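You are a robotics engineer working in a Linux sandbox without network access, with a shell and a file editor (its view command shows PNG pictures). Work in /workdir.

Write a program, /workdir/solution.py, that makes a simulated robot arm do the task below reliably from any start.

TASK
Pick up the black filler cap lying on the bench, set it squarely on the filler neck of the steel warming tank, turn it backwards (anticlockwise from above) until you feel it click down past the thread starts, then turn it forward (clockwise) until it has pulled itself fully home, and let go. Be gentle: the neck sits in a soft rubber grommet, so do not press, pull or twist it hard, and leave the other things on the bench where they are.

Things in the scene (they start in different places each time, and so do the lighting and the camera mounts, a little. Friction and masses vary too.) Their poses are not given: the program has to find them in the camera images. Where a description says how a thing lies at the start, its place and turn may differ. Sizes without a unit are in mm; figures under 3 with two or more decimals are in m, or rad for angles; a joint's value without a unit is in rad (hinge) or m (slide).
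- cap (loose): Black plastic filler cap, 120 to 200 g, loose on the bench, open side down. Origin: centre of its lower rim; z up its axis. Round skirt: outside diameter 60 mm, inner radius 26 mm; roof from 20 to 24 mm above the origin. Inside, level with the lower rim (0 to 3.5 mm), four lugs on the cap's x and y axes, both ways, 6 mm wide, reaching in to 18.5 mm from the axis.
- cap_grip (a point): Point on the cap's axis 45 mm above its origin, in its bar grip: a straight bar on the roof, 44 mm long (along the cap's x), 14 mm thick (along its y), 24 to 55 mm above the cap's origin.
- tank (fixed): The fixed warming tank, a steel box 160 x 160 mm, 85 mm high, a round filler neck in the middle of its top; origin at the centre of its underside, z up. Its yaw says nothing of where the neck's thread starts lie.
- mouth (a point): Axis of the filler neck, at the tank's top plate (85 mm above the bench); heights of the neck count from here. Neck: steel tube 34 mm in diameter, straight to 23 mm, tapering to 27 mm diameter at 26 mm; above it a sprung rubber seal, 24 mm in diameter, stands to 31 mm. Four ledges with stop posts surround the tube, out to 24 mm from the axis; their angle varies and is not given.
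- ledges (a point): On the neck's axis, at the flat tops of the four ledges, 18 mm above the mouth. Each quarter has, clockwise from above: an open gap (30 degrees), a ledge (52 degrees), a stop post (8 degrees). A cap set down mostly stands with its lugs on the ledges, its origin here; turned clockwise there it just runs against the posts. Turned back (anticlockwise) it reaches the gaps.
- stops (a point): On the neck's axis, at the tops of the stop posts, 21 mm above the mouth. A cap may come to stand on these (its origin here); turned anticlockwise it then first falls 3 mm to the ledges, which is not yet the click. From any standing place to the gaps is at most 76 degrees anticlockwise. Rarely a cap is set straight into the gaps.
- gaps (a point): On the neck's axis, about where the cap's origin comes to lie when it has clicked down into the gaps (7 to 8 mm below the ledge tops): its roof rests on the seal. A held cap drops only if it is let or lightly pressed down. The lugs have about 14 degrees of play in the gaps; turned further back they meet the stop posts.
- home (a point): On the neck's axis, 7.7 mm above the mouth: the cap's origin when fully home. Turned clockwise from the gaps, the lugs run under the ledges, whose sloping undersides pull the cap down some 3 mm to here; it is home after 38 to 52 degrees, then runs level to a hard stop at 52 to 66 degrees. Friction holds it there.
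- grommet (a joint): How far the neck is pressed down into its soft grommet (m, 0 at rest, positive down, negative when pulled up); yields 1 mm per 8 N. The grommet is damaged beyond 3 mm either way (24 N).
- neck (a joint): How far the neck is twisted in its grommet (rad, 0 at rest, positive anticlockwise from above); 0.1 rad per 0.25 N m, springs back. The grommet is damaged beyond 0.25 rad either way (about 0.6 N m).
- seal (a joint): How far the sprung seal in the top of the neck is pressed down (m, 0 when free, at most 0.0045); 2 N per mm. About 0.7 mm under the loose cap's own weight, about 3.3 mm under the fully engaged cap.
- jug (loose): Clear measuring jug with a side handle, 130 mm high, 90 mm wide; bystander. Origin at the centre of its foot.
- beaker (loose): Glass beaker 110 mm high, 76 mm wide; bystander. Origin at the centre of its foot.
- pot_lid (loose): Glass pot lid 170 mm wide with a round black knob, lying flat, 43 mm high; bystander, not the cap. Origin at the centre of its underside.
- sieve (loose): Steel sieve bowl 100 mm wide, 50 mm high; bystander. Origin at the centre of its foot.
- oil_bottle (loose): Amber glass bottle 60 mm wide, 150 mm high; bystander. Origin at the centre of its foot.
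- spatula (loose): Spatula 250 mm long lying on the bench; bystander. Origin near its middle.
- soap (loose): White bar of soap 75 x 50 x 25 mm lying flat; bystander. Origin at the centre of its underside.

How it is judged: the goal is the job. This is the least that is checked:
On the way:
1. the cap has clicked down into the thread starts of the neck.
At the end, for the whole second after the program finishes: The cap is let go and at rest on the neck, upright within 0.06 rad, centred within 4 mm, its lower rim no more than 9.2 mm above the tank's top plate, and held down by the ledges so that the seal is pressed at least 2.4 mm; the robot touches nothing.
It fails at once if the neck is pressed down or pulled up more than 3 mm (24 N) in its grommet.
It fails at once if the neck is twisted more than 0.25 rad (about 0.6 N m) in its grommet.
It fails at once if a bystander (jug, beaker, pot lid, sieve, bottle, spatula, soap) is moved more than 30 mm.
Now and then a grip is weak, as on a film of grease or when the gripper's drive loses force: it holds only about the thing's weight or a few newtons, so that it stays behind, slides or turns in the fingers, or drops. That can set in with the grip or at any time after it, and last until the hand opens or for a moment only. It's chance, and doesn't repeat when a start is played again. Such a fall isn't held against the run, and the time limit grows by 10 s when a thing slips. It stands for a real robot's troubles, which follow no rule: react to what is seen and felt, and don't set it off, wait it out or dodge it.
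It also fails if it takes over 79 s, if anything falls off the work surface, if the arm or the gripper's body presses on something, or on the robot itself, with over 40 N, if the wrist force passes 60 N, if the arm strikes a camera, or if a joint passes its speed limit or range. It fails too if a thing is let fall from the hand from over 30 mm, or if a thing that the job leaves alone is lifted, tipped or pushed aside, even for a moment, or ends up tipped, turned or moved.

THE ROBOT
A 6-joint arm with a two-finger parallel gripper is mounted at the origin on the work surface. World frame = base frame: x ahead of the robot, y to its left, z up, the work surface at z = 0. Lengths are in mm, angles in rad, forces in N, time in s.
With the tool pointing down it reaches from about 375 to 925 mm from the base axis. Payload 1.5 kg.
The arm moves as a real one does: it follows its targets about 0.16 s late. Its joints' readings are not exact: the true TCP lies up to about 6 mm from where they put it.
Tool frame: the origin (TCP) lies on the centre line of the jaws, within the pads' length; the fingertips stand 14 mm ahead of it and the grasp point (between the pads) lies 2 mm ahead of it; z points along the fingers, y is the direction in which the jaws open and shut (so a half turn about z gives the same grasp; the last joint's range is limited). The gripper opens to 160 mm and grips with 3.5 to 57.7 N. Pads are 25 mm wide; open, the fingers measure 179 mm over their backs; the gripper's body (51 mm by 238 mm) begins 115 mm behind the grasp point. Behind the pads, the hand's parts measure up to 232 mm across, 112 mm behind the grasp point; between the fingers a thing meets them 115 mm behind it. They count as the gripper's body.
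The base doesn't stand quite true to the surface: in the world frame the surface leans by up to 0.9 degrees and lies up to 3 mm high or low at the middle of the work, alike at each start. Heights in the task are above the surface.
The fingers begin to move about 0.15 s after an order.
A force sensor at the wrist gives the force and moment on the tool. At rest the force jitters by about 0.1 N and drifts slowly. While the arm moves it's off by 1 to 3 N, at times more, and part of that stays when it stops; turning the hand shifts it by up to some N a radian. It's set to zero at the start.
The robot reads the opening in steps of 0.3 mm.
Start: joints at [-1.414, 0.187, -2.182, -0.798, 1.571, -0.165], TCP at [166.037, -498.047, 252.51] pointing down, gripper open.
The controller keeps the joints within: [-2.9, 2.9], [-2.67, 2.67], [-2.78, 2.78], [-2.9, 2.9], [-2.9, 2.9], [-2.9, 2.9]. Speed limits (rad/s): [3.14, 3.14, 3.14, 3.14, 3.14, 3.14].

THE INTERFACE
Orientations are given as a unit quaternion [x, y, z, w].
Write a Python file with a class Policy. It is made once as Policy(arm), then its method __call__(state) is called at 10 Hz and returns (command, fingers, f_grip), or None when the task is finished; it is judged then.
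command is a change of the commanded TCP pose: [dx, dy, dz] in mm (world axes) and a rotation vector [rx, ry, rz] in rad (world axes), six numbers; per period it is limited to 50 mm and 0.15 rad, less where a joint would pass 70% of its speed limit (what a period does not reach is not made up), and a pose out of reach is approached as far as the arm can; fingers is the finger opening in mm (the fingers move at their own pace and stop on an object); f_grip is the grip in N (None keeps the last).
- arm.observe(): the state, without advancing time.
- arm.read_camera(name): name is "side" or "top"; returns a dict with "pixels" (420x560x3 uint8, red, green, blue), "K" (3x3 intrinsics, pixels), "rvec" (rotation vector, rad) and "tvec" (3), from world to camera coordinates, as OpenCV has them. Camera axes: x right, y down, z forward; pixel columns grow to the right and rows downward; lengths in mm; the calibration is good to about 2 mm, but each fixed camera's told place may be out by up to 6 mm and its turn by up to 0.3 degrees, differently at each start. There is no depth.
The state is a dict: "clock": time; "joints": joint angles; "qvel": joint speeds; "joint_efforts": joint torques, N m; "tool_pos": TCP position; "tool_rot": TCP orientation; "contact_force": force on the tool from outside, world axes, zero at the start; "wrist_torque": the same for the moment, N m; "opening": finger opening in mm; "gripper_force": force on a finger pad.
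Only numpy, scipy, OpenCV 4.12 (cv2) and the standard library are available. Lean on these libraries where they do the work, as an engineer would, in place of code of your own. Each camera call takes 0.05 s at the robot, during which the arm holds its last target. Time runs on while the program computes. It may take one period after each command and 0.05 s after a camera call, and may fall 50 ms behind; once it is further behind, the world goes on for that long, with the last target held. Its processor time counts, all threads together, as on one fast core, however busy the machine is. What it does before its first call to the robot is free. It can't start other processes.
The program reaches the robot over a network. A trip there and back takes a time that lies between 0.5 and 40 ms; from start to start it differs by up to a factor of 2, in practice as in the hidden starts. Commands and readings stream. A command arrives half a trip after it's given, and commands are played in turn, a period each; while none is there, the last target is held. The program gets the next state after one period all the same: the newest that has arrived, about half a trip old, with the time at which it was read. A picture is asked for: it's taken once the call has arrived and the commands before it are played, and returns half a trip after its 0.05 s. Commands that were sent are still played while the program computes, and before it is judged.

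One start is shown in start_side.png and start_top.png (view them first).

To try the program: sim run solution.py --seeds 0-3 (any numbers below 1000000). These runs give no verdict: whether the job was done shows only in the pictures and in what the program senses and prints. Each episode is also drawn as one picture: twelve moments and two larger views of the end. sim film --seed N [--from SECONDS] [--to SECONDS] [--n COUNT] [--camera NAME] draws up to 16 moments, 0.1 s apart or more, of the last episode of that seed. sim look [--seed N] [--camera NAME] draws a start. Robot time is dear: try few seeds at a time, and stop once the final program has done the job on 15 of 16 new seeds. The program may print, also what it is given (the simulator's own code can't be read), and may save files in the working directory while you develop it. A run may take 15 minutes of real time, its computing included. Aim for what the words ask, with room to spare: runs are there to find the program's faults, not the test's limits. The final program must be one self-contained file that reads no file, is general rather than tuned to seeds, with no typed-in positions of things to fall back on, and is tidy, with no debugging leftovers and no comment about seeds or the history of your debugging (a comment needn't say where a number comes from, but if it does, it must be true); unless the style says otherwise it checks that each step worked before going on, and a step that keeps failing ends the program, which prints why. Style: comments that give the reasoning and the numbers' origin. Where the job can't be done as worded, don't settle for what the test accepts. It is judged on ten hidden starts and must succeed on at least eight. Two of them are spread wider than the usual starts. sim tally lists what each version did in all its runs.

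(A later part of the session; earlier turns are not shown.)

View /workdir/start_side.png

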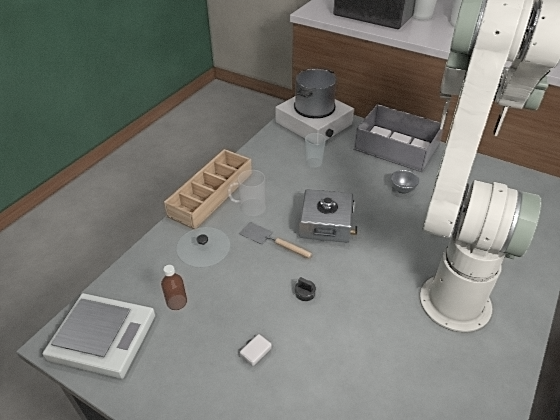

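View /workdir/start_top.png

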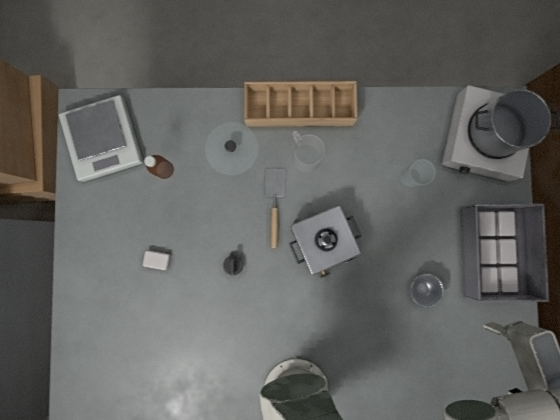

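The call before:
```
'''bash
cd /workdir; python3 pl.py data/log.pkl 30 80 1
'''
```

```text
30.0 desc 552.9 793.3 138.7 | 65.3 143.5 6.7 | 37.4| -8.9 -8.3 -1.8 | -0.36 0.35 0.11 | 39.4 35
30.1 desc 552.9 793.3 138.4 | 65.3 143.5 6.7 | 37.4| -9.0 -8.3 -1.8 | -0.37 0.35 0.12 | 39.4 35
30.2 desc 552.9 793.3 138.1 | 65.3 143.5 6.7 | 37.4| -8.9 -8.3 -1.9 | -0.34 0.35 0.12 | 39.4 35
30.3 desc 552.9 793.3 137.8 | 65.3 143.5 6.7 | 37.4| -8.9 -8.3 -1.6 | -0.35 0.34 0.11 | 39.4 35
30.4 desc 552.9 793.3 137.5 | 65.3 143.5 6.7 | 37.4| -8.7 -8.7 -1.7 | -0.35 0.33 0.12 | 39.4 35
30.5 desc 552.9 793.3 137.2 | 65.3 143.5 6.7 | 37.4| -8.6 -8.4 -1.5 | -0.35 0.35 0.11 | 39.4 35
30.6 desc 552.9 793.3 136.9 | 65.3 143.5 6.7 | 37.4| -8.9 -8.6 -1.8 | -0.36 0.34 0.11 | 39.4 35
30.7 desc 552.9 793.3 136.6 | 65.3 143.5 6.7 | 37.4| -8.8 -8.3 -1.6 | -0.36 0.33 0.11 | 39.4 35
30.8 desc 552.9 793.3 136.3 | 65.3 143.5 6.7 | 37.4| -8.5 -8.1 -1.6 | -0.35 0.34 0.11 | 39.4 35
30.9 desc 552.9 793.3 136.0 | 65.3 143.5 6.7 | 37.4| -8.7 -8.3 -1.6 | -0.36 0.34 0.11 | 39.4 35
31.0 desc 552.9 793.3 135.7 | 65.3 143.5 6.7 | 37.4| -9.0 -8.4 -1.7 | -0.36 0.35 0.11 | 39.4 35
31.1 desc 552.9 793.3 135.4 | 65.2 143.5 6.7 | 37.4| -8.9 -8.5 -1.6 | -0.34 0.34 0.11 | 39.4 35
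31.2 desc 552.9 793.3 135.1 | 65.3 143.5 6.7 | 37.4| -8.4 -8.0 -1.7 | -0.36 0.35 0.12 | 39.4 35
31.3 desc 552.9 793.3 134.8 | 65.3 143.5 6.7 | 37.4| -8.6 -8.3 -1.6 | -0.36 0.34 0.10 | 39.4 35
31.4 desc 552.9 793.3 134.5 | 65.3 143.5 6.7 | 37.4| -8.7 -8.6 -1.8 | -0.35 0.34 0.11 | 39.4 35
31.5 desc 552.9 793.3 134.2 | 65.3 143.5 6.7 | 37.4| -8.6 -8.3 -1.6 | -0.35 0.35 0.10 | 39.4 35
31.6 desc 552.9 793.3 133.9 | 65.3 143.5 6.7 | 37.4| -8.8 -8.3 -1.7 | -0.36 0.36 0.11 | 39.4 35
31.7 desc 552.9 793.3 133.6 | 65.3 143.5 6.7 | 37.4| -8.6 -8.1 -1.4 | -0.36 0.34 0.12 | 39.4 35
31.8 desc 552.9 793.3 133.3 | 65.3 143.5 6.7 | 37.4| -8.7 -8.2 -1.7 | -0.35 0.34 0.11 | 39.4 35
31.9 desc 552.9 793.3 133.0 | 65.3 143.5 6.7 | 37.4| -8.8 -8.3 -1.8 | -0.34 0.35 0.11 | 39.4 35
32.0 desc 552.9 793.3 132.7 | 65.3 143.5 6.7 | 37.4| -8.7 -8.3 -1.6 | -0.36 0.33 0.12 | 39.4 35
32.1 desc 552.9 793.3 132.4 | 65.3 143.5 6.7 | 37.4| -8.8 -8.3 -1.6 | -0.36 0.33 0.11 | 39.4 35
32.2 desc 552.9 793.3 132.1 | 65.3 143.5 6.7 | 37.4| -8.7 -8.2 -1.8 | -0.36 0.35 0.11 | 39.4 35
32.3 desc 552.9 793.3 131.8 | 65.3 143.5 6.7 | 37.4| -8.8 -8.3 -1.7 | -0.35 0.35 0.11 | 39.4 35
32.4 desc 552.9 793.3 131.5 | 65.3 143.5 6.7 | 37.4| -8.8 -8.4 -1.8 | -0.35 0.33 0.11 | 39.4 35
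32.5 desc 552.9 793.3 131.2 | 65.3 143.5 6.7 | 37.4| -8.7 -8.4 -2.0 | -0.36 0.35 0.12 | 39.4 35
32.6 desc 552.9 793.3 130.9 | 65.3 143.5 6.7 | 37.4| -8.6 -8.7 -1.8 | -0.36 0.36 0.11 | 39.4 35
32.7 desc 552.9 793.3 130.6 | 65.3 143.5 6.7 | 37.4| -8.9 -8.5 -1.7 | -0.35 0.34 0.11 | 39.4 35
32.8 desc 552.9 793.3 130.3 | 65.3 143.5 6.7 | 37.4| -9.0 -8.4 -1.7 | -0.35 0.36 0.12 | 39.4 35
32.9 hold 552.9 793.3 130.0 | 65.3 143.5 7.0 | 37.4| -9.0 -8.6 -1.5 | -0.35 0.36 0.11 | 39.4 35
33.0 hold 552.8 793.3 129.8 | 65.3 143.5 7.2 | 37.4| -9.1 -8.5 -1.6 | -0.35 0.34 0.12 | 39.4 35
33.1 hold 552.9 793.3 129.9 | 65.3 143.5 7.1 | 37.4| -8.8 -8.2 -1.7 | -0.35 0.36 0.11 | 39.4 35
33.2 hold 552.9 793.3 129.9 | 65.2 143.5 7.1 | 37.4| -8.9 -8.3 -1.3 | -0.35 0.36 0.12 | 39.4 35
33.3 hold 553.0 793.2 129.8 | 65.1 143.6 7.2 | 37.4| -8.9 -8.3 -1.7 | -0.36 0.35 0.11 | 39.4 35
33.4 hold 553.1 793.2 129.9 | 65.1 143.6 7.1 | 37.4| -8.6 -8.4 -1.3 | -0.35 0.35 0.12 | 39.4 35
33.5 hold 553.0 793.2 129.9 | 65.1 143.6 7.1 | 37.4| -8.9 -8.3 -1.6 | -0.34 0.35 0.11 | 39.4 35
33.6 hold 553.1 793.2 129.9 | 65.1 143.6 7.1 | 37.4| -8.8 -8.1 -1.7 | -0.34 0.35 0.11 | 39.4 35
33.7 up 553.1 793.2 129.9 | 65.1 143.6 9.1 | 37.4| -8.9 -8.0 -1.6 | -0.35 0.35 0.10 | 39.4 35
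33.8 up 553.0 793.1 129.8 | 65.2 143.7 9.2 | 37.4| -8.5 -8.3 -1.7 | -0.34 0.34 0.11 | 39.4 35
33.9 up 552.8 792.9 129.7 | 65.4 143.9 9.3 | 37.4| -9.1 -8.4 -1.8 | -0.36 0.36 0.11 | 39.4 35
34.0 up 552.9 793.0 130.4 | 65.3 143.8 8.6 | 37.4| -9.1 -8.4 -1.5 | -0.34 0.35 0.10 | 39.4 35
34.1 up 553.1 793.2 131.4 | 65.1 143.6 7.6 | 37.4| -8.9 -8.5 -1.7 | -0.35 0.34 0.11 | 39.4 35
34.2 up 553.1 793.2 131.7 | 65.1 143.6 7.3 | 37.4| -8.7 -8.2 -1.8 | -0.36 0.34 0.11 | 39.4 35
34.3 probe 553.0 793.2 131.6 | 65.3 143.8 7.4 | 37.4| -8.7 -8.2 -2.1 | -0.35 0.34 0.11 | 39.4 35
34.4 probe 553.2 793.3 132.5 | 65.4 143.7 6.5 | 37.4| -9.1 -8.4 -2.1 | -0.38 0.36 0.10 | 39.4 35
34.5 probe 553.7 794.0 134.0 | 65.1 143.2 5.0 | 37.4| -9.1 -8.3 -1.2 | -0.34 0.34 0.10 | 39.4 35
34.6 probe 553.7 793.9 133.2 | 65.3 143.4 5.8 | 37.4| -9.0 -8.2 -1.7 | -0.35 0.34 0.10 | 39.4 35
34.7 probe 553.5 793.7 131.8 | 65.7 143.8 7.2 | 37.4| -8.8 -8.5 -1.8 | -0.36 0.35 0.12 | 39.4 35
34.8 probe 553.7 793.9 131.7 | 65.7 143.7 7.3 | 37.4| -8.7 -8.2 -1.6 | -0.35 0.34 0.10 | 39.4 35
34.9 probe 553.9 794.2 132.0 | 65.7 143.5 7.0 | 37.4| -8.7 -8.2 -1.9 | -0.36 0.34 0.11 | 39.4 35
35.0 probe 554.1 794.4 132.1 | 65.7 143.5 6.9 | 37.4| -8.8 -8.3 -2.1 | -0.35 0.34 0.10 | 39.4 35
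35.1 probe 554.3 794.5 131.9 | 65.8 143.6 7.1 | 37.4| -8.5 -8.3 -2.1 | -0.36 0.36 0.11 | 39.4 35
35.2 probe 554.7 794.5 131.8 | 65.6 143.7 7.2 | 37.4| -8.6 -8.2 -1.8 | -0.36 0.35 0.12 | 39.4 35
35.3 probe 554.9 794.6 131.9 | 65.5 143.7 7.1 | 37.4| -9.1 -8.4 -1.9 | -0.37 0.34 0.12 | 39.4 35
35.4 probe 555.1 794.8 131.9 | 65.5 143.7 7.1 | 37.4| -8.7 -8.5 -1.9 | -0.36 0.35 0.12 | 39.4 35
35.5 probe 555.3 794.9 131.9 | 65.5 143.7 7.1 | 37.4| -8.9 -8.7 -1.9 | -0.37 0.35 0.11 | 39.4 35
35.6 probe 555.5 795.0 131.8 | 65.5 143.7 7.2 | 37.4| -8.9 -8.6 -2.0 | -0.36 0.35 0.11 | 39.4 35
35.7 probe 555.7 795.2 131.9 | 65.5 143.7 7.1 | 37.4| -8.8 -8.5 -1.6 | -0.36 0.35 0.12 | 39.4 35
35.8 probe 555.9 795.3 131.9 | 65.5 143.7 7.1 | 37.4| -9.0 -8.3 -1.9 | -0.36 0.35 0.12 | 39.4 35
35.9 probe 556.1 795.5 131.9 | 65.5 143.7 7.1 | 37.4| -9.2 -8.4 -1.8 | -0.35 0.35 0.11 | 39.4 35
36.0 probe 556.4 795.6 131.9 | 65.5 143.7 7.1 | 37.4| -9.1 -8.4 -1.6 | -0.36 0.36 0.11 | 39.4 35
36.1 probe 556.6 795.7 131.9 | 65.5 143.7 7.1 | 37.4| -9.0 -8.6 -1.7 | -0.36 0.35 0.12 | 39.4 35
36.2 probe 556.8 795.9 131.9 | 65.5 143.7 7.1 | 37.4| -9.0 -8.4 -1.9 | -0.36 0.35 0.11 | 39.4 35
36.3 probe 557.0 796.0 131.8 | 65.3 143.6 7.2 | 37.4| -8.8 -8.3 -1.7 | -0.34 0.35 0.12 | 39.4 35
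36.4 probe 557.1 796.0 131.7 | 65.2 143.5 7.3 | 37.4| -8.8 -8.4 -1.9 | -0.36 0.35 0.11 | 39.4 35
36.5 probe 557.0 796.0 131.7 | 65.3 143.6 7.3 | 37.4| -8.5 -8.4 -2.0 | -0.35 0.35 0.11 | 39.4 35
36.6 probe 557.1 796.1 131.9 | 65.2 143.5 7.1 | 37.4| -9.0 -8.3 -1.6 | -0.35 0.35 0.11 | 39.4 35
36.7 back 557.1 796.1 131.6 | 61.0 140.7 7.4 | 37.4| -8.8 -7.6 -1.2 | -0.29 0.32 0.11 | 39.4 35
36.8 back 555.2 793.7 128.9 | 62.9 143.1 10.1 | 37.3| -8.9 -8.7 -2.6 | -0.40 0.34 0.10 | 39.4 35
36.9 back 553.7 792.3 130.4 | 64.4 144.5 8.6 | 37.3| -9.0 -7.7 -2.4 | -0.36 0.39 0.11 | 39.4 35
37.0 back 554.5 792.9 132.9 | 63.7 143.9 6.1 | 37.3| -8.4 -8.6 -1.7 | -0.35 0.32 0.10 | 39.4 35
37.1 probe 554.3 792.7 132.1 | 63.6 144.0 6.9 | 37.3| -8.7 -8.6 -1.9 | -0.35 0.34 0.11 | 39.4 35
37.2 probe 553.3 792.4 130.4 | 64.5 144.1 8.6 | 37.3| -8.9 -8.5 -2.0 | -0.38 0.36 0.11 | 39.4 35
37.3 probe 552.6 792.7 130.7 | 64.9 143.7 8.3 | 37.4| -8.8 -8.4 -1.9 | -0.36 0.34 0.11 | 39.4 35
37.4 probe 552.5 793.0 131.8 | 64.8 143.2 7.2 | 37.4| -8.6 -8.4 -1.5 | -0.35 0.34 0.11 | 39.4 35
37.5 probe 552.3 792.9 132.2 | 64.8 143.2 6.8 | 37.4| -8.7 -8.5 -1.7 | -0.34 0.32 0.10 | 39.4 35
37.6 probe 552.0 792.6 131.8 | 64.9 143.3 7.2 | 37.4| -8.6 -8.7 -2.0 | -0.36 0.34 0.10 | 39.4 35
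37.7 probe 551.8 792.5 131.7 | 64.9 143.3 7.3 | 37.4| -8.9 -8.4 -1.8 | -0.37 0.34 0.11 | 39.4 35
37.8 probe 551.6 792.4 131.9 | 64.9 143.3 7.1 | 37.4| -8.7 -8.4 -1.7 | -0.35 0.35 0.11 | 39.4 35
37.9 probe 551.4 792.3 131.9 | 64.9 143.3 7.1 | 37.4| -8.9 -8.5 -1.8 | -0.36 0.34 0.12 | 39.4 35
38.0 probe 551.2 792.1 131.9 | 64.9 143.3 7.1 | 37.4| -8.8 -8.2 -2.0 | -0.35 0.35 0.11 | 39.4 35
38.1 probe 550.9 792.0 131.9 | 64.9 143.3 7.1 | 37.4| -9.0 -8.5 -1.9 | -0.36 0.34 0.10 | 39.4 35
38.2 probe 550.7 791.8 131.9 | 64.9 143.3 7.1 | 37.4| -8.7 -8.6 -1.8 | -0.37 0.34 0.11 | 39.4 35
38.3 probe 550.5 791.7 131.9 | 64.9 143.3 7.1 | 37.4| -8.3 -8.4 -2.1 | -0.35 0.34 0.11 | 39.4 35
38.4 probe 550.3 791.6 131.9 | 64.9 143.3 7.1 | 37.4| -8.5 -8.7 -1.6 | -0.35 0.33 0.11 | 39.4 35
38.5 probe 550.1 791.4 131.9 | 64.9 143.3 7.1 | 37.4| -8.6 -8.3 -1.7 | -0.35 0.34 0.10 | 39.4 35
38.6 probe 549.9 791.3 131.9 | 64.9 143.3 7.1 | 37.4| -8.8 -8.2 -2.0 | -0.36 0.35 0.10 | 39.4 35
38.7 probe 549.7 791.2 131.9 | 64.9 143.3 7.1 | 37.4| -8.7 -8.1 -1.9 | -0.35 0.34 0.11 | 39.4 35
38.8 probe 549.5 791.0 131.9 | 64.9 143.3 7.1 | 37.4| -8.7 -8.3 -1.8 | -0.36 0.34 0.10 | 39.4 35
38.9 probe 549.3 790.9 131.9 | 64.9 143.3 7.1 | 37.4| -8.6 -8.2 -2.1 | -0.36 0.33 0.11 | 39.4 35
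39.0 probe 549.1 790.7 131.9 | 64.9 143.3 7.1 | 37.4| -8.6 -8.3 -2.0 | -0.35 0.32 0.11 | 39.4 35
39.1 probe 548.9 790.6 131.9 | 65.1 143.4 7.1 | 37.4| -8.7 -7.9 -1.9 | -0.35 0.34 0.11 | 39.4 35
39.2 probe 548.8 790.6 131.9 | 65.2 143.5 7.1 | 37.4| -8.9 -7.9 -2.0 | -0.34 0.34 0.10 | 39.4 35
39.3 probe 548.8 790.6 131.9 | 65.2 143.5 7.1 | 37.4| -8.8 -7.9 -1.7 | -0.35 0.35 0.11 | 39.4 35
39.4 probe 548.8 790.5 131.9 | 65.2 143.5 7.1 | 37.4| -8.6 -8.2 -1.8 | -0.35 0.34 0.10 | 39.4 35
39.5 back 548.8 790.6 132.1 | 69.3 146.2 6.9 | 37.4| -9.2 -8.7 -2.7 | -0.41 0.38 0.10 | 39.4 35
39.6 back 550.9 793.2 134.1 | 67.3 143.6 4.9 | 37.4| -8.1 -7.7 -0.8 | -0.29 0.32 0.11 | 39.4 35
39.7 back 552.1 794.3 133.3 | 66.0 142.5 5.7 | 37.4| -8.4 -8.5 -1.3 | -0.34 0.32 0.10 | 39.4 35
39.8 back 551.4 793.8 131.1 | 66.7 143.0 7.9 | 37.4| -8.7 -8.2 -2.5 | -0.35 0.35 0.12 | 39.4 35
39.9 probe 551.6 793.8 131.4 | 66.4 143.2 7.6 | 37.4| -8.8 -8.1 -1.7 | -0.35 0.36 0.11 | 39.4 35
40.0 probe 552.6 793.9 132.8 | 65.3 143.3 6.2 | 37.4| -8.8 -8.0 -2.0 | -0.36 0.33 0.10 | 39.4 35
40.1 probe 552.7 793.9 132.7 | 65.0 143.6 6.3 | 37.4| -8.8 -8.2 -2.1 | -0.36 0.34 0.11 | 39.4 35
40.2 probe 552.5 793.8 131.9 | 65.1 143.8 7.1 | 37.4| -8.9 -8.3 -2.1 | -0.35 0.35 0.11 | 39.4 35
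40.3 probe 552.6 793.8 131.7 | 64.8 144.1 7.3 | 37.4| -8.6 -8.4 -2.2 | -0.35 0.34 0.11 | 39.4 35
40.4 probe 552.7 793.9 131.9 | 64.6 144.1 7.1 | 37.3| -8.9 -8.3 -1.7 | -0.35 0.34 0.12 | 39.4 35
40.5 probe 552.8 794.1 132.0 | 64.4 144.2 7.0 | 37.3| -8.8 -8.2 -1.8 | -0.34 0.35 0.11 | 39.4 35
40.6 probe 552.9 794.1 131.9 | 64.1 144.4 7.1 | 37.3| -9.0 -8.1 -1.7 | -0.35 0.34 0.11 | 39.4 35
40.7 probe 552.8 794.2 131.8 | 64.1 144.5 7.2 | 37.3| -8.8 -8.3 -1.6 | -0.35 0.33 0.12 | 39.4 35
40.8 probe 552.4 794.6 131.9 | 64.4 144.2 7.1 | 37.3| -9.0 -8.0 -2.0 | -0.34 0.36 0.11 | 39.4 35
40.9 probe 551.8 795.1 131.9 | 64.8 144.0 7.1 | 37.3| -9.1 -8.0 -1.7 | -0.35 0.36 0.12 | 39.4 35
41.0 probe 551.5 795.5 131.9 | 65.0 143.8 7.1 | 37.4| -9.2 -8.1 -1.7 | -0.35 0.37 0.11 | 39.4 35
41.1 probe 551.4 795.7 131.9 | 65.0 143.8 7.1 | 37.4| -8.9 -8.1 -1.7 | -0.34 0.37 0.11 | 39.4 35
41.2 probe 551.2 795.9 131.9 | 65.0 143.8 7.1 | 37.4| -8.8 -8.5 -1.9 | -0.35 0.33 0.10 | 39.4 35
41.3 probe 551.1 796.1 131.9 | 65.0 143.8 7.1 | 37.4| -8.8 -8.2 -1.8 | -0.36 0.35 0.11 | 39.4 35
41.4 probe 550.9 796.3 131.9 | 65.0 143.8 7.1 | 37.4| -8.6 -8.2 -2.1 | -0.36 0.34 0.11 | 39.4 35
41.5 probe 550.8 796.5 131.9 | 65.0 143.8 7.1 | 37.4| -8.8 -8.4 -1.9 | -0.36 0.34 0.11 | 39.4 35
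41.6 probe 550.6 796.7 131.9 | 65.0 143.8 7.1 | 37.4| -8.8 -8.0 -2.1 | -0.36 0.34 0.10 | 39.4 35
41.7 probe 550.5 796.9 131.9 | 65.0 143.8 7.1 | 37.4| -9.0 -8.1 -1.9 | -0.36 0.34 0.11 | 39.4 35
41.8 probe 550.4 797.1 131.9 | 65.0 143.8 7.1 | 37.4| -8.8 -8.4 -1.9 | -0.37 0.35 0.12 | 39.4 35
41.9 probe 550.2 797.4 131.9 | 65.1 143.6 7.1 | 37.4| -8.8 -8.3 -1.8 | -0.36 0.34 0.12 | 39.4 35
42.0 probe 550.1 797.5 131.8 | 65.2 143.5 7.2 | 37.4| -8.8 -8.3 -1.9 | -0.36 0.36 0.10 | 39.4 35
42.1 probe 550.1 797.4 131.8 | 65.2 143.5 7.2 | 37.4| -8.6 -8.5 -2.1 | -0.36 0.35 0.11 | 39.4 35
42.2 probe 550.2 797.5 131.9 | 65.2 143.5 7.1 | 37.4| -8.7 -8.3 -1.7 | -0.36 0.34 0.12 | 39.4 35
42.3 back 550.1 797.4 131.8 | 68.0 139.4 7.2 | 37.4| -8.7 -8.4 -1.6 | -0.32 0.33 0.11 | 39.4 35
42.4 back 549.7 796.0 130.2 | 68.5 140.8 8.8 | 37.5| -9.2 -8.3 -2.3 | -0.34 0.40 0.11 | 39.4 35
42.5 back 551.3 793.8 130.6 | 66.8 143.0 8.4 | 37.4| -9.2 -8.8 -2.2 | -0.39 0.35 0.11 | 39.4 35
42.6 back 552.9 793.6 132.4 | 65.2 143.2 6.6 | 37.4| -8.5 -8.6 -1.4 | -0.36 0.32 0.11 | 39.4 35
42.7 probe 552.8 793.7 132.5 | 65.5 142.9 6.5 | 37.4| -8.8 -8.2 -1.8 | -0.35 0.34 0.11 | 39.4 35
42.8 probe 552.5 793.3 131.4 | 65.9 143.1 7.6 | 37.4| -8.5 -8.2 -2.1 | -0.35 0.35 0.11 | 39.4 35
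42.9 probe 552.9 792.9 131.3 | 65.7 143.2 7.7 | 37.4| -9.0 -8.1 -2.0 | -0.36 0.35 0.10 | 39.4 35
43.0 probe 553.3 792.8 131.8 | 65.4 143.2 7.2 | 37.4| -8.9 -8.1 -1.4 | -0.34 0.35 0.11 | 39.4 35
43.1 probe 553.5 792.6 132.0 | 65.3 143.2 7.0 | 37.4| -8.9 -8.3 -1.6 | -0.35 0.34 0.11 | 39.4 35
43.2 probe 553.6 792.3 131.9 | 65.4 143.2 7.1 | 37.4| -8.9 -8.2 -1.7 | -0.34 0.35 0.10 | 39.4 35
43.3 probe 553.7 792.1 131.8 | 65.4 143.2 7.2 | 37.4| -8.7 -8.1 -1.6 | -0.35 0.35 0.11 | 39.4 35
43.4 probe 553.8 791.9 131.8 | 65.4 143.2 7.2 | 37.4| -8.8 -8.0 -1.9 | -0.34 0.35 0.10 | 39.4 35
43.5 probe 554.0 791.7 131.9 | 65.4 143.2 7.1 | 37.4| -8.9 -8.2 -1.8 | -0.36 0.35 0.10 | 39.4 35
43.6 probe 554.1 791.5 131.9 | 65.4 143.2 7.1 | 37.4| -8.9 -8.3 -1.9 | -0.35 0.35 0.11 | 39.4 35
43.7 probe 554.2 791.3 131.9 | 65.4 143.2 7.1 | 37.4| -9.1 -7.9 -1.7 | -0.35 0.35 0.12 | 39.4 35
43.8 probe 554.4 791.1 131.9 | 65.4 143.2 7.1 | 37.4| -8.8 -7.9 -1.6 | -0.34 0.35 0.11 | 39.4 35
43.9 probe 554.5 790.9 131.9 | 65.4 143.2 7.1 | 37.4| -8.8 -8.2 -2.1 | -0.35 0.35 0.10 | 39.4 35
44.0 probe 554.7 790.7 131.9 | 65.4 143.2 7.1 | 37.4| -9.0 -8.6 -1.8 | -0.35 0.35 0.12 | 39.4 35
44.1 probe 554.8 790.5 131.9 | 65.4 143.2 7.1 | 37.4| -8.9 -8.4 -1.9 | -0.36 0.35 0.12 | 39.4 35
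44.2 probe 554.9 790.3 131.9 | 65.4 143.2 7.1 | 37.4| -8.8 -8.3 -1.9 | -0.35 0.35 0.12 | 39.4 35
44.3 probe 555.1 790.1 131.9 | 65.4 143.2 7.1 | 37.4| -9.3 -8.5 -2.0 | -0.35 0.34 0.11 | 39.4 35
44.4 probe 555.2 789.9 131.9 | 65.4 143.2 7.1 | 37.4| -8.9 -8.1 -1.9 | -0.36 0.35 0.11 | 39.4 35
44.5 probe 555.4 789.7 131.9 | 65.4 143.2 7.1 | 37.4| -8.8 -8.1 -1.9 | -0.35 0.34 0.11 | 39.4 35
44.6 probe 555.5 789.5 131.9 | 65.4 143.2 7.1 | 37.4| -8.9 -8.6 -1.9 | -0.35 0.35 0.11 | 39.4 35
44.7 probe 555.6 789.2 131.9 | 65.3 143.4 7.1 | 37.4| -9.2 -8.2 -2.2 | -0.36 0.36 0.11 | 39.4 35
44.8 probe 555.7 789.1 131.9 | 65.2 143.5 7.1 | 37.4| -9.0 -8.5 -1.9 | -0.36 0.35 0.11 | 39.4 35
44.9 probe 555.7 789.2 131.9 | 65.2 143.5 7.1 | 37.4| -8.9 -8.0 -2.1 | -0.35 0.35 0.12 | 39.4 35
45.0 probe 555.7 789.1 131.9 | 65.2 143.5 7.1 | 37.4| -9.1 -8.3 -1.6 | -0.35 0.35 0.11 | 39.4 35
45.1 back 555.7 789.2 131.9 | 62.4 147.6 7.1 | 37.4| -9.2 -8.8 -2.2 | -0.40 0.37 0.11 | 39.4 35
45.2 back 556.2 790.6 133.4 | 61.9 146.2 5.6 | 37.3| -8.8 -8.9 -1.5 | -0.38 0.29 0.11 | 39.4 35
45.3 back 554.5 792.8 133.2 | 63.6 144.0 5.8 | 37.3| -8.7 -7.8 -1.9 | -0.33 0.37 0.12 | 39.4 35
45.4 back 553.0 793.1 131.5 | 65.2 143.7 7.5 | 37.4| -9.3 -8.7 -2.4 | -0.36 0.38 0.11 | 39.4 35
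45.5 ccw 553.1 792.9 131.4 | 65.0 143.9 7.4 | 37.3| -8.9 -8.6 -2.1 | -0.37 0.33 0.11 | 39.4 35
< truncated lines 157-169 >
....6 | -0.36 0.34 0.12 | 39.4 35
46.9 ccw 552.8 793.2 129.0 | 65.4 143.4 7.1 | 38.9| -8.6 -8.1 -1.7 | -0.36 0.34 0.11 | 39.4 35
47.0 ccw 552.5 793.3 128.6 | 65.6 143.3 7.3 | 39.9| -8.8 -8.4 -1.9 | -0.37 0.34 0.11 | 39.4 35
47.1 ccw 552.4 793.4 128.4 | 65.8 143.2 7.3 | 40.9| -8.8 -8.6 -1.7 | -0.37 0.35 0.12 | 39.4 35
47.2 ccw 552.2 793.5 128.2 | 65.9 143.1 7.3 | 41.9| -8.7 -8.6 -1.9 | -0.35 0.35 0.12 | 39.4 35
47.3 ccw 552.0 793.6 127.9 | 66.2 143.0 7.4 | 42.9| -8.5 -9.0 -1.5 | -0.38 0.34 0.12 | 39.4 35
47.4 ccw 552.1 793.5 127.6 | 66.1 143.1 7.5 | 43.9| -8.4 -9.1 -1.9 | -0.39 0.35 0.12 | 39.4 35
47.5 ccw 552.5 793.2 127.4 | 65.6 143.4 7.5 | 44.9| -8.5 -9.8 -2.2 | -0.39 0.32 0.12 | 39.4 35
47.6 ccw 552.8 793.0 127.3 | 65.4 143.5 7.4 | 45.9| -8.8 -9.5 -2.1 | -0.41 0.34 0.11 | 39.4 35
47.7 ccw 552.9 793.0 127.4 | 65.3 143.5 7.1 | 46.9| -8.9 -9.5 -1.9 | -0.40 0.34 0.12 | 39.4 35
47.8 ccw 553.0 793.0 127.4 | 65.2 143.4 6.9 | 47.9| -8.4 -9.4 -2.0 | -0.39 0.31 0.11 | 39.4 35
47.9 ccw 553.0 793.0 127.2 | 65.2 143.5 6.9 | 48.9| -7.8 -9.5 -1.7 | -0.41 0.31 0.12 | 39.4 35
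48.0 ccw 553.0 792.9 127.0 | 65.3 143.5 6.9 | 49.9| -8.1 -9.9 -1.5 | -0.43 0.31 0.12 | 39.4 35
48.1 ccw 553.0 792.9 126.9 | 65.2 143.5 6.9 | 50.9| -8.5 -10.3 -1.8 | -0.42 0.33 0.13 | 39.4 35
48.2 ccw 553.0 792.9 126.8 | 65.2 143.4 6.7 | 51.9| -8.7 -10.4 -1.9 | -0.42 0.32 0.13 | 39.4 35
48.3 ccw 553.1 792.9 126.6 | 65.2 143.4 6.8 | 52.9| -8.0 -10.5 -1.5 | -0.43 0.31 0.13 | 39.4 35
48.4 ccw 553.0 792.8 126.3 | 65.2 143.4 6.8 | 53.9| -8.0 -10.4 -2.1 | -0.45 0.32 0.13 | 39.4 35
48.5 ccw 553.1 792.7 126.1 | 65.2 143.4 6.8 | 54.9| -8.7 -10.6 -1.8 | -0.45 0.32 0.13 | 39.4 35
48.6 ccw 553.1 792.7 126.0 | 65.2 143.4 6.8 | 55.9| -7.9 -11.1 -1.9 | -0.44 0.31 0.13 | 39.4 35
48.7 ccw 553.1 792.7 125.8 | 65.2 143.4 6.7 | 56.9| -7.9 -10.9 -1.9 | -0.44 0.31 0.13 | 39.4 35
48.8 ccw 553.1 792.6 125.6 | 65.2 143.4 6.7 | 57.9| -8.2 -10.9 -1.7 | -0.45 0.29 0.13 | 39.4 35
48.9 ccw 553.1 792.5 125.5 | 65.2 143.4 6.7 | 58.9| -7.6 -11.1 -1.8 | -0.47 0.30 0.13 | 39.4 35
49.0 ccw 553.2 792.5 125.4 | 65.2 143.4 6.6 | 59.9| -7.5 -11.3 -1.5 | -0.45 0.28 0.14 | 39.4 35
49.1 ccw 553.2 792.4 125.3 | 65.2 143.3 6.5 | 60.9| -8.0 -11.1 -1.4 | -0.47 0.30 0.14 | 39.4 35
49.2 ccw 553.3 792.4 125.2 | 65.2 143.3 6.4 | 61.9| -8.0 -10.8 -1.8 | -0.47 0.29 0.14 | 39.4 35
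49.3 ccw 553.3 792.4 125.2 | 65.1 143.3 6.2 | 62.9| -7.4 -10.9 -1.6 | -0.47 0.27 0.12 | 39.4 35
49.4 ccw 553.4 792.3 125.2 | 65.1 143.3 6.1 | 63.9| -7.8 -11.7 -1.7 | -0.48 0.28 0.13 | 39.4 35
49.5 ccw 553.4 792.3 124.9 | 65.1 143.2 6.1 | 64.9| -7.7 -11.8 -1.4 | -0.49 0.28 0.14 | 39.4 35
49.6 ccw 553.3 792.1 124.3 | 65.2 143.3 6.6 | 65.9| -7.4 -11.7 -2.0 | -0.49 0.27 0.13 | 39.4 35
49.7 ccw 553.4 792.0 123.9 | 65.2 143.3 6.7 | 66.9| -7.2 -11.8 -1.3 | -0.49 0.27 0.13 | 39.4 35
49.8 ccw 553.4 792.0 123.7 | 65.2 143.3 6.8 | 67.9| -7.2 -12.0 -1.7 | -0.50 0.26 0.14 | 39.4 35
49.9 ccw 553.4 791.9 123.5 | 65.2 143.3 6.8 | 68.9| -7.1 -11.9 -1.9 | -0.51 0.25 0.14 | 39.4 35
50.0 ccw 553.5 791.8 123.2 | 65.2 143.3 6.9 | 69.9| -6.9 -11.9 -1.8 | -0.50 0.25 0.13 | 39.4 35
50.1 ccw 553.4 791.6 122.8 | 65.3 143.4 7.1 | 70.9| -6.8 -11.8 -2.0 | -0.51 0.25 0.14 | 39.4 35
50.2 drop 553.3 791.4 122.4 | 65.4 143.6 7.4 | 71.8| -6.8 -12.1 -1.7 | -0.51 0.25 0.13 | 39.4 35
50.3 drop 553.4 791.4 122.3 | 65.3 143.5 7.2 | 72.2| -7.0 -12.3 -1.7 | -0.51 0.25 0.15 | 39.4 35
50.4 drop 553.5 791.4 122.4 | 65.3 143.4 6.9 | 72.3| -7.1 -12.2 -1.9 | -0.51 0.23 0.15 | 39.4 35
50.5 drop 553.5 791.3 122.3 | 65.3 143.4 6.9 | 72.4| -7.0 -12.2 -2.1 | -0.52 0.24 0.15 | 39.4 35
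50.6 drop 553.6 791.2 121.9 | 65.3 143.4 7.0 | 72.4| -6.9 -12.2 -1.7 | -0.50 0.23 0.14 | 39.4 35
50.7 drop 553.5 791.0 121.1 | 65.4 143.6 7.7 | 72.4| -7.0 -12.3 -1.7 | -0.51 0.24 0.13 | 39.4 35
50.8 drop 553.5 790.8 120.7 | 65.5 143.6 7.9 | 72.4| -7.0 -12.4 -2.1 | -0.51 0.24 0.15 | 39.4 35
50.9 drop 553.6 790.8 120.8 | 65.4 143.5 7.5 | 72.4| -7.1 -12.3 -2.1 | -0.51 0.24 0.14 | 39.4 35
51.0 drop 553.8 790.9 121.2 | 65.3 143.4 7.0 | 72.4| -7.0 -12.3 -1.6 | -0.52 0.24 0.14 | 39.4 35
51.1 drop 553.8 790.8 121.1 | 65.3 143.4 6.9 | 72.4| -7.1 -12.5 -1.9 | -0.52 0.24 0.15 | 39.4 35
51.2 drop 553.8 790.7 120.8 | 65.3 143.4 6.9 | 72.4| -7.1 -12.2 -1.9 | -0.52 0.24 0.15 | 39.4 35
51.3 drop 553.9 790.6 120.6 | 65.3 143.4 6.9 | 72.4| -6.7 -12.3 -1.9 | -0.50 0.24 0.14 | 39.4 35
51.4 drop 553.9 790.5 120.5 | 65.3 143.4 6.8 | 72.4| -6.9 -12.3 -2.0 | -0.50 0.25 0.15 | 39.4 35
51.5 drop 554.0 790.5 120.3 | 65.3 143.4 6.8 | 72.4| -7.0 -12.2 -2.0 | -0.51 0.23 0.14 | 39.4 35
51.6 drop 554.0 790.4 120.1 | 65.3 143.4 6.8 | 72.4| -6.8 -12.0 -1.9 | -0.50 0.24 0.14 | 39.4 35
51.7 drop 554.1 790.3 119.9 | 65.3 143.4 6.8 | 72.4| -6.8 -12.3 -2.0 | -0.53 0.23 0.14 | 39.4 35
51.8 drop 554.1 790.2 119.7 | 65.3 143.4 6.8 | 72.4| -7.0 -12.5 -1.9 | -0.51 0.24 0.14 | 39.4 35
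51.9 drop 554.2 790.1 119.5 | 65.3 143.4 6.8 | 72.4| -7.0 -12.4 -2.1 | -0.53 0.25 0.15 | 39.4 35
52.0 drop 554.2 790.0 119.3 | 65.3 143.4 6.8 | 72.4| -6.8 -12.4 -2.1 | -0.52 0.24 0.15 | 39.4 35
52.1 drop 554.2 789.9 119.1 | 65.3 143.4 6.8 | 72.4| -7.0 -12.5 -1.8 | -0.52 0.25 0.14 | 39.4 35
52.2 drop 554.3 789.8 118.9 | 65.3 143.4 6.8 | 72.4| -7.0 -12.3 -2.0 | -0.52 0.24 0.15 | 39.4 35
52.3 drop 554.3 789.7 118.7 | 65.3 143.4 6.8 | 72.4| -7.0 -12.4 -2.1 | -0.52 0.24 0.14 | 39.4 35
52.4 drop 554.4 789.6 118.5 | 65.3 143.4 6.8 | 72.4| -7.1 -12.4 -2.1 | -0.52 0.24 0.15 | 39.4 35
52.5 drop 554.4 789.6 118.3 | 65.3 143.4 6.8 | 72.4| -7.1 -12.6 -2.1 | -0.53 0.24 0.14 | 39.4 35
52.6 drop 554.4 789.5 118.1 | 65.3 143.4 6.8 | 72.4| -6.8 -12.5 -2.0 | -0.51 0.24 0.15 | 39.4 35
52.7 drop 554.5 789.4 117.9 | 65.3 143.4 6.8 | 72.4| -6.8 -12.6 -2.2 | -0.52 0.24 0.14 | 39.4 35
52.8 drop 554.5 789.3 117.7 | 65.3 143.4 6.8 | 72.4| -6.7 -12.5 -2.2 | -0.52 0.22 0.14 | 39.4 35
52.9 drop 554.6 789.2 117.5 | 65.3 143.4 6.8 | 72.4| -6.9 -12.6 -2.0 | -0.52 0.24 0.14 | 39.4 35
53.0 drop 554.6 789.1 117.3 | 65.3 143.4 6.8 | 72.4| -6.8 -12.5 -1.8 | -0.51 0.24 0.13 | 39.4 35
53.1 drop 554.6 789.0 117.0 | 65.3 143.4 6.8 | 72.4| -6.8 -12.5 -1.8 | -0.50 0.24 0.14 | 39.4 35
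53.2 drop 554.7 788.9 116.9 | 65.3 143.4 6.8 | 72.4| -6.8 -12.3 -1.9 | -0.51 0.23 0.13 | 39.4 35
53.3 drop 554.7 788.8 116.7 | 65.3 143.4 6.8 | 72.4| -6.8 -12.3 -1.9 | -0.51 0.22 0.14 | 39.4 35
53.4 drop 554.8 788.7 116.5 | 65.3 143.4 6.8 | 72.4| -7.0 -12.1 -1.6 | -0.52 0.25 0.14 | 39.4 35
53.5 drop 554.8 788.6 116.3 | 65.3 143.4 6.8 | 72.4| -6.8 -12.5 -1.9 | -0.51 0.24 0.14 | 39.4 35
53.6 drop 554.8 788.5 116.1 | 65.3 143.4 6.8 | 72.4| -6.8 -12.2 -1.7 | -0.51 0.24 0.14 | 39.4 35
53.7 drop 554.9 788.5 115.9 | 65.3 143.4 6.8 | 72.4| -6.8 -12.5 -2.0 | -0.52 0.25 0.13 | 39.4 35
53.8 drop 554.9 788.4 115.7 | 65.3 143.4 6.8 | 72.4| -7.2 -12.5 -1.9 | -0.51 0.23 0.13 | 39.4 35
53.9 drop 555.0 788.3 115.5 | 65.3 143.4 6.8 | 72.4| -7.0 -12.6 -1.8 | -0.51 0.25 0.13 | 39.4 35
54.0 drop 555.0 788.2 115.3 | 65.3 143.4 6.8 | 72.4| -6.9 -12.3 -1.7 | -0.51 0.25 0.14 | 39.4 35
54.1 drop 555.0 788.1 115.1 | 65.3 143.4 6.8 | 72.4| -6.9 -12.6 -1.7 | -0.51 0.26 0.13 | 39.4 35
54.2 drop 555.1 788.0 114.9 | 65.3 143.4 6.8 | 72.4| -6.8 -12.6 -1.4 | -0.52 0.24 0.14 | 39.4 35
54.3 drop 555.1 787.9 114.7 | 65.3 143.4 6.9 | 72.4| -6.8 -12.4 -1.9 | -0.51 0.25 0.14 | 39.4 35
54.4 drop 555.2 787.8 114.5 | 65.3 143.4 6.8 | 72.4| -6.9 -12.0 -1.5 | -0.51 0.25 0.14 | 39.4 35
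54.5 drop 555.2 787.7 114.3 | 65.3 143.4 6.8 | 72.4| -6.9 -12.0 -1.7 | -0.52 0.25 0.15 | 39.4 35
54.6 drop 555.3 787.6 114.2 | 65.3 143.4 6.9 | 72.4| -6.9 -12.3 -1.7 | -0.51 0.25 0.14 | 39.4 35
54.7 cw 555.3 787.6 114.0 | 65.3 143.4 6.9 | 72.2| -7.2 -12.0 -1.7 | -0.51 0.25 0.14 | 39.4 35
54.8 cw 555.3 787.5 113.8 | 65.3 143.3 6.9 | 71.3| -6.9 -12.1 -1.9 | -0.51 0.25 0.14 | 39.4 35
54.9 cw 555.4 787.4 113.6 | 65.3 143.4 6.9 | 70.0| -7.0 -11.9 -2.2 | -0.49 0.27 0.14 | 39.4 35
55.0 cw 555.6 787.1 113.5 | 65.0 143.5 6.9 | 68.6| -7.4 -11.6 -1.9 | -0.51 0.24 0.13 | 39.4 35
55.1 cw 555.8 787.0 113.4 | 64.9 143.6 6.9 | 67.1| -7.3 -12.4 -2.1 | -0.50 0.25 0.14 | 39.4 35
55.2 cw 556.0 786.8 113.2 | 64.8 143.7 6.9 | 65.6| -7.5 -11.7 -2.0 | -0.48 0.27 0.13 | 39.4 35
55.3 cw 556.2 786.6 113.1 | 64.6 143.9 6.9 | 64.0| -7.5 -11.8 -1.5 | -0.47 0.26 0.13 | 39.4 35
55.4 cw 556.3 786.4 112.9 | 64.5 143.9 6.9 | 62.5| -7.6 -11.4 -2.0 | -0.46 0.29 0.13 | 39.4 35
55.5 cw 556.3 786.4 112.8 | 64.5 143.9 6.9 | 61.0| -7.7 -11.5 -1.9 | -0.48 0.29 0.13 | 39.4 35
55.6 cw 556.0 786.6 112.6 | 64.9 143.6 6.9 | 59.6| -8.1 -11.3 -1.9 | -0.47 0.29 0.13 | 39.4 35
55.7 cw 555.7 786.7 112.5 | 65.2 143.5 6.9 | 58.1| -7.9 -11.0 -2.2 | -0.46 0.29 0.14 | 39.4 35
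55.8 cw 555.7 786.7 112.3 | 65.2 143.4 6.9 | 56.6| -8.2 -10.0 -2.1 | -0.45 0.29 0.13 | 39.4 35
55.9 cw 555.7 786.6 112.2 | 65.2 143.4 6.9 | 55.1| -8.3 -10.7 -2.0 | -0.43 0.30 0.13 | 39.4 35
56.0 cw 555.7 786.6 112.0 | 65.2 143.4 6.9 | 53.6| -7.9 -10.4 -1.2 | -0.44 0.30 0.13 | 39.4 35
56.1 cw 555.7 786.5 111.8 | 65.3 143.4 6.9 | 52.1| -8.5 -10.4 -2.2 | -0.43 0.31 0.13 | 39.4 35
56.2 cw 555.7 786.5 111.7 | 65.2 143.4 6.9 | 50.6| -8.3 -10.2 -2.4 | -0.43 0.31 0.13 | 39.4 35
56.3 cw 555.7 786.4 111.6 | 65.2 143.4 6.9 | 49.1| -8.4 -9.7 -2.1 | -0.42 0.33 0.13 | 39.4 35
56.4 cw 555.7 786.4 111.4 | 65.2 143.4 6.9 | 47.6| -8.5 -10.0 -1.7 | -0.40 0.33 0.12 | 39.4 35
56.5 cw 555.7 786.3 111.3 | 65.2 143.4 6.9 | 46.1| -8.4 -9.4 -1.8 | -0.40 0.34 0.12 | 39.4 35
56.6 cw 555.8 786.3 111.2 | 65.2 143.4 6.8 | 44.6| -8.8 -8.8 -1.9 | -0.38 0.33 0.13 | 39.4 35
56.7 cw 555.8 786.3 111.2 | 65.2 143.4 6.7 | 43.1| -8.4 -9.3 -1.6 | -0.38 0.35 0.12 | 39.4 35
56.8 cw 555.8 786.3 111.2 | 65.2 143.4 6.5 | 41.6| -8.9 -9.3 -1.5 | -0.37 0.35 0.13 | 39.4 35
56.9 cw 555.8 786.3 111.3 | 65.2 143.4 6.3 | 40.1| -8.8 -8.6 -2.1 | -0.37 0.34 0.11 | 39.4 35
57.0 cw 555.8 786.2 111.2 | 65.2 143.4 6.2 | 38.6| -9.6 -8.1 -1.5 | -0.35 0.34 0.12 | 39.4 35
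57.1 cw 555.8 786.2 111.1 | 65.2 143.4 6.2 | 37.1| -9.0 -8.1 -1.6 | -0.34 0.35 0.11 | 39.4 35
57.2 cw 555.7 786.0 110.2 | 65.3 143.6 7.0 | 35.6| -9.0 -8.0 -1.7 | -0.34 0.36 0.11 | 39.4 35
57.3 cw 555.7 786.1 109.8 | 65.3 143.6 7.2 | 34.1| -8.9 -8.2 -1.9 | -0.34 0.35 0.10 | 39.4 35
57.4 cw 555.9 786.3 110.2 | 65.1 143.3 6.7 | 32.6| -8.6 -7.4 -1.7 | -0.33 0.34 0.10 | 39.4 35
57.5 cw 555.9 786.3 110.1 | 65.1 143.3 6.6 | 31.1| -8.9 -7.6 -1.5 | -0.33 0.36 0.10 | 39.4 35
57.6 cw 555.8 786.2 109.7 | 65.2 143.4 6.9 | 29.6| -9.2 -7.3 -2.2 | -0.32 0.35 0.10 | 39.4 35
57.7 cw 555.8 786.2 109.5 | 65.2 143.5 7.0 | 28.1| -9.1 -7.1 -1.5 | -0.30 0.36 0.10 | 39.4 35
57.8 cw 555.8 786.2 109.4 | 65.2 143.5 6.9 | 26.6| -9.1 -6.9 -1.6 | -0.30 0.37 0.09 | 39.4 35
57.9 cw 555.8 786.2 109.3 | 65.2 143.5 6.9 | 25.1| -8.6 -6.5 -1.9 | -0.29 0.35 0.08 | 39.4 35
58.0 cw 555.8 786.2 109.1 | 65.2 143.5 6.9 | 23.6| -8.6 -6.1 -1.7 | -0.27 0.36 0.10 | 39.4 35
58.1 cw 555.8 786.2 109.0 | 65.2 143.5 6.9 | 22.1| -9.0 -6.3 -1.8 | -0.27 0.35 0.10 | 39.4 35
58.2 cw 555.8 786.2 108.8 | 65.2 143.5 6.9 | 20.6| -8.5 -6.3 -1.8 | -0.26 0.35 0.08 | 39.4 35
58.3 cw 555.8 786.3 108.7 | 65.2 143.5 6.9 | 19.1| -8.6 -5.5 -1.4 | -0.25 0.36 0.08 | 39.4 35
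58.4 cw 555.8 786.3 108.6 | 65.2 143.6 6.9 | 17.6| -8.4 -5.7 -1.7 | -0.24 0.35 0.08 | 39.4 35
58.5 cw 555.8 786.3 108.4 | 65.2 143.6 6.9 | 16.1| -9.1 -5.6 -1.8 | -0.23 0.36 0.09 | 39.4 35
58.6 cw 555.8 786.4 108.3 | 65.2 143.6 6.9 | 14.6| -9.0 -5.2 -1.8 | -0.24 0.35 0.08 | 39.4 35
58.7 cw 555.8 786.4 108.2 | 65.2 143.6 6.9 | 13.1| -8.8 -5.0 -1.7 | -0.21 0.36 0.08 | 39.4 35
58.8 cw 555.8 786.5 108.0 | 65.2 143.6 6.9 | 11.6| -8.2 -4.7 -1.8 | -0.20 0.36 0.08 | 39.4 35
58.9 cw 555.8 786.5 107.9 | 65.2 143.6 6.9 | 10.1| -8.3 -4.5 -2.1 | -0.21 0.36 0.07 | 39.4 35
59.0 cw 555.8 786.6 107.7 | 65.2 143.6 6.9 | 8.6| -8.4 -4.6 -1.7 | -0.20 0.35 0.07 | 39.4 35
59.1 cw 555.8 786.7 107.6 | 65.2 143.6 6.9 | 7.1| -8.1 -4.7 -1.3 | -0.19 0.35 0.06 | 39.4 35
59.2 cw 555.8 786.7 107.4 | 65.2 143.6 7.0 | 5.6| -8.4 -4.1 -1.7 | -0.17 0.34 0.06 | 39.4 35
59.3 cw 555.8 786.8 107.3 | 65.2 143.6 7.0 | 4.1| -8.3 -4.1 -1.9 | -0.16 0.34 0.07 | 39.4 35
59.4 cw 555.9 786.9 107.2 | 65.2 143.6 6.9 | 2.6| -8.1 -4.2 -1.8 | -0.16 0.35 0.07 | 39.4 35
59.5 cw 555.9 786.9 107.0 | 65.2 143.6 6.9 | 1.1| -8.2 -4.0 -1.9 | -0.16 0.35 0.07 | 39.4 35
59.6 cw 555.9 787.0 106.9 | 65.2 143.6 6.9 | -0.4| -7.9 -3.4 -1.6 | -0.16 0.34 0.06 | 39.4 35
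59.7 cw 555.9 787.1 106.7 | 65.3 143.6 6.9 | -1.9| -7.6 -3.5 -1.9 | -0.14 0.33 0.06 | 39.4 35
59.8 cw 555.9 787.2 106.6 | 65.3 143.6 6.9 | -3.4| -7.8 -3.5 -1.6 | -0.13 0.32 0.05 | 39.4 35
59.9 cw 555.9 787.3 106.5 | 65.3 143.6 6.9 | -4.9| -7.4 -3.3 -1.7 | -0.13 0.33 0.05 | 39.4 35
60.0 cw 556.0 787.3 106.3 | 65.3 143.6 6.9 | -6.4| -7.4 -2.9 -2.1 | -0.12 0.31 0.05 | 39.4 35
60.1 cw 556.0 787.4 106.2 | 65.3 143.6 6.9 | -7.9| -7.0 -2.8 -2.0 | -0.11 0.32 0.05 | 39.4 35
60.2 cw 556.0 787.5 106.0 | 65.3 143.6 6.9 | -9.4| -7.3 -1.9 -1.5 | -0.10 0.33 0.05 | 39.4 35
60.3 cw 556.1 787.6 105.9 | 65.3 143.7 6.9 | -10.9| -6.4 -2.5 -1.5 | -0.10 0.31 0.05 | 39.4 35
60.4 cw 556.1 787.7 105.7 | 65.3 143.7 7.0 | -12.4| -7.0 -2.1 -1.7 | -0.09 0.30 0.06 | 39.4 35
60.5 cw 556.1 787.8 105.6 | 65.3 143.7 6.9 | -13.9| -6.5 -2.4 -1.7 | -0.09 0.30 0.03 | 39.4 35
60.6 cw 556.2 788.0 105.5 | 65.3 143.7 6.9 | -15.4| -6.5 -1.7 -1.5 | -0.08 0.30 0.04 | 39.4 35
60.7 end 556.2 788.1 105.3 | 65.2 143.5 7.1 | -16.7| -6.2 -1.9 -1.8 | -0.07 0.29 0.03 | 39.4 35
60.8 end 556.2 788.1 105.1 | 65.3 143.5 7.3 | -17.4| -6.4 -2.0 -1.7 | -0.08 0.28 0.02 | 39.4 35
60.9 end 556.2 788.1 105.1 | 65.3 143.5 7.3 | -17.6| -6.1 -1.9 -1.7 | -0.07 0.28 0.04 | 39.4 35
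61.0 end 556.3 788.1 105.3 | 65.2 143.5 7.1 | -17.6| -6.1 -2.1 -1.7 | -0.07 0.27 0.03 | 39.4 35
61.1 end 556.2 788.1 105.3 | 65.2 143.5 7.1 | -17.6| -6.3 -2.2 -1.8 | -0.08 0.28 0.04 | 39.4 35
61.2 end 556.3 788.1 105.3 | 65.2 143.5 7.1 | -17.6| -6.2 -2.2 -1.8 | -0.07 0.28 0.04 | 39.4 35
61.3 end 556.3 788.1 105.3 | 65.2 143.5 7.1 | -17.6| -6.2 -2.1 -1.4 | -0.08 0.28 0.04 | 40.1 19
61.4 end 556.3 788.1 105.3 | 65.2 143.5 7.1 | -17.6| -6.5 -2.1 -1.4 | -0.06 0.28 0.04 | 40.4 16
61.5 end 556.3 788.1 105.3 | 65.2 143.5 7.1 | -17.6| -6.5 -2.0 -1.6 | -0.07 0.28 0.04 | 40.4 16
61.6 end 556.3 788.1 105.3 | 65.2 143.5 7.0 | -17.6| -6.3 -1.8 -1.6 | -0.08 0.28 0.04 | 40.4 16
61.7 end 556.3 788.1 105.3 | 65.2 143.5 7.1 | -17.6| -6.3 -1.8 -1.7 | -0.08 0.28 0.04 | 40.4 16
61.8 end 556.2 788.1 105.2 | 65.2 143.5 7.2 | -17.6| -6.2 -1.7 -2.0 | -0.06 0.28 0.03 | 40.4 16
61.9 end 556.2 788.1 105.2 | 65.2 143.5 7.2 | -17.6| -6.2 -1.8 -1.7 | -0.07 0.28 0.03 | 40.4 16
62.0 end 556.2 788.0 105.2 | 65.3 143.6 13.0 | -17.6| -6.4 -1.7 -1.7 | -0.06 0.27 0.04 | 40.4 16
62.1 end 555.3 787.0 105.7 | 66.2 144.7 27.4 | -17.6| -6.3 -2.1 -3.0 | -0.06 0.30 0.04 | 40.4 16
62.2 end 554.8 786.4 114.9 | 66.6 145.2 36.7 | -17.6| -6.2 -1.9 -3.8 | -0.09 0.34 0.04 | 40.4 16
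62.3 end 556.2 788.1 135.7 | 65.2 143.5 31.0 | -17.6| -6.8 -1.6 -1.1 | -0.06 0.29 0.03 | 40.4 16
62.4 end 557.5 789.6 156.1 | 64.0 142.0 16.3 | -17.7| -6.3 -0.6 -0.3 | -0.08 0.28 0.04 | 40.4 16
```

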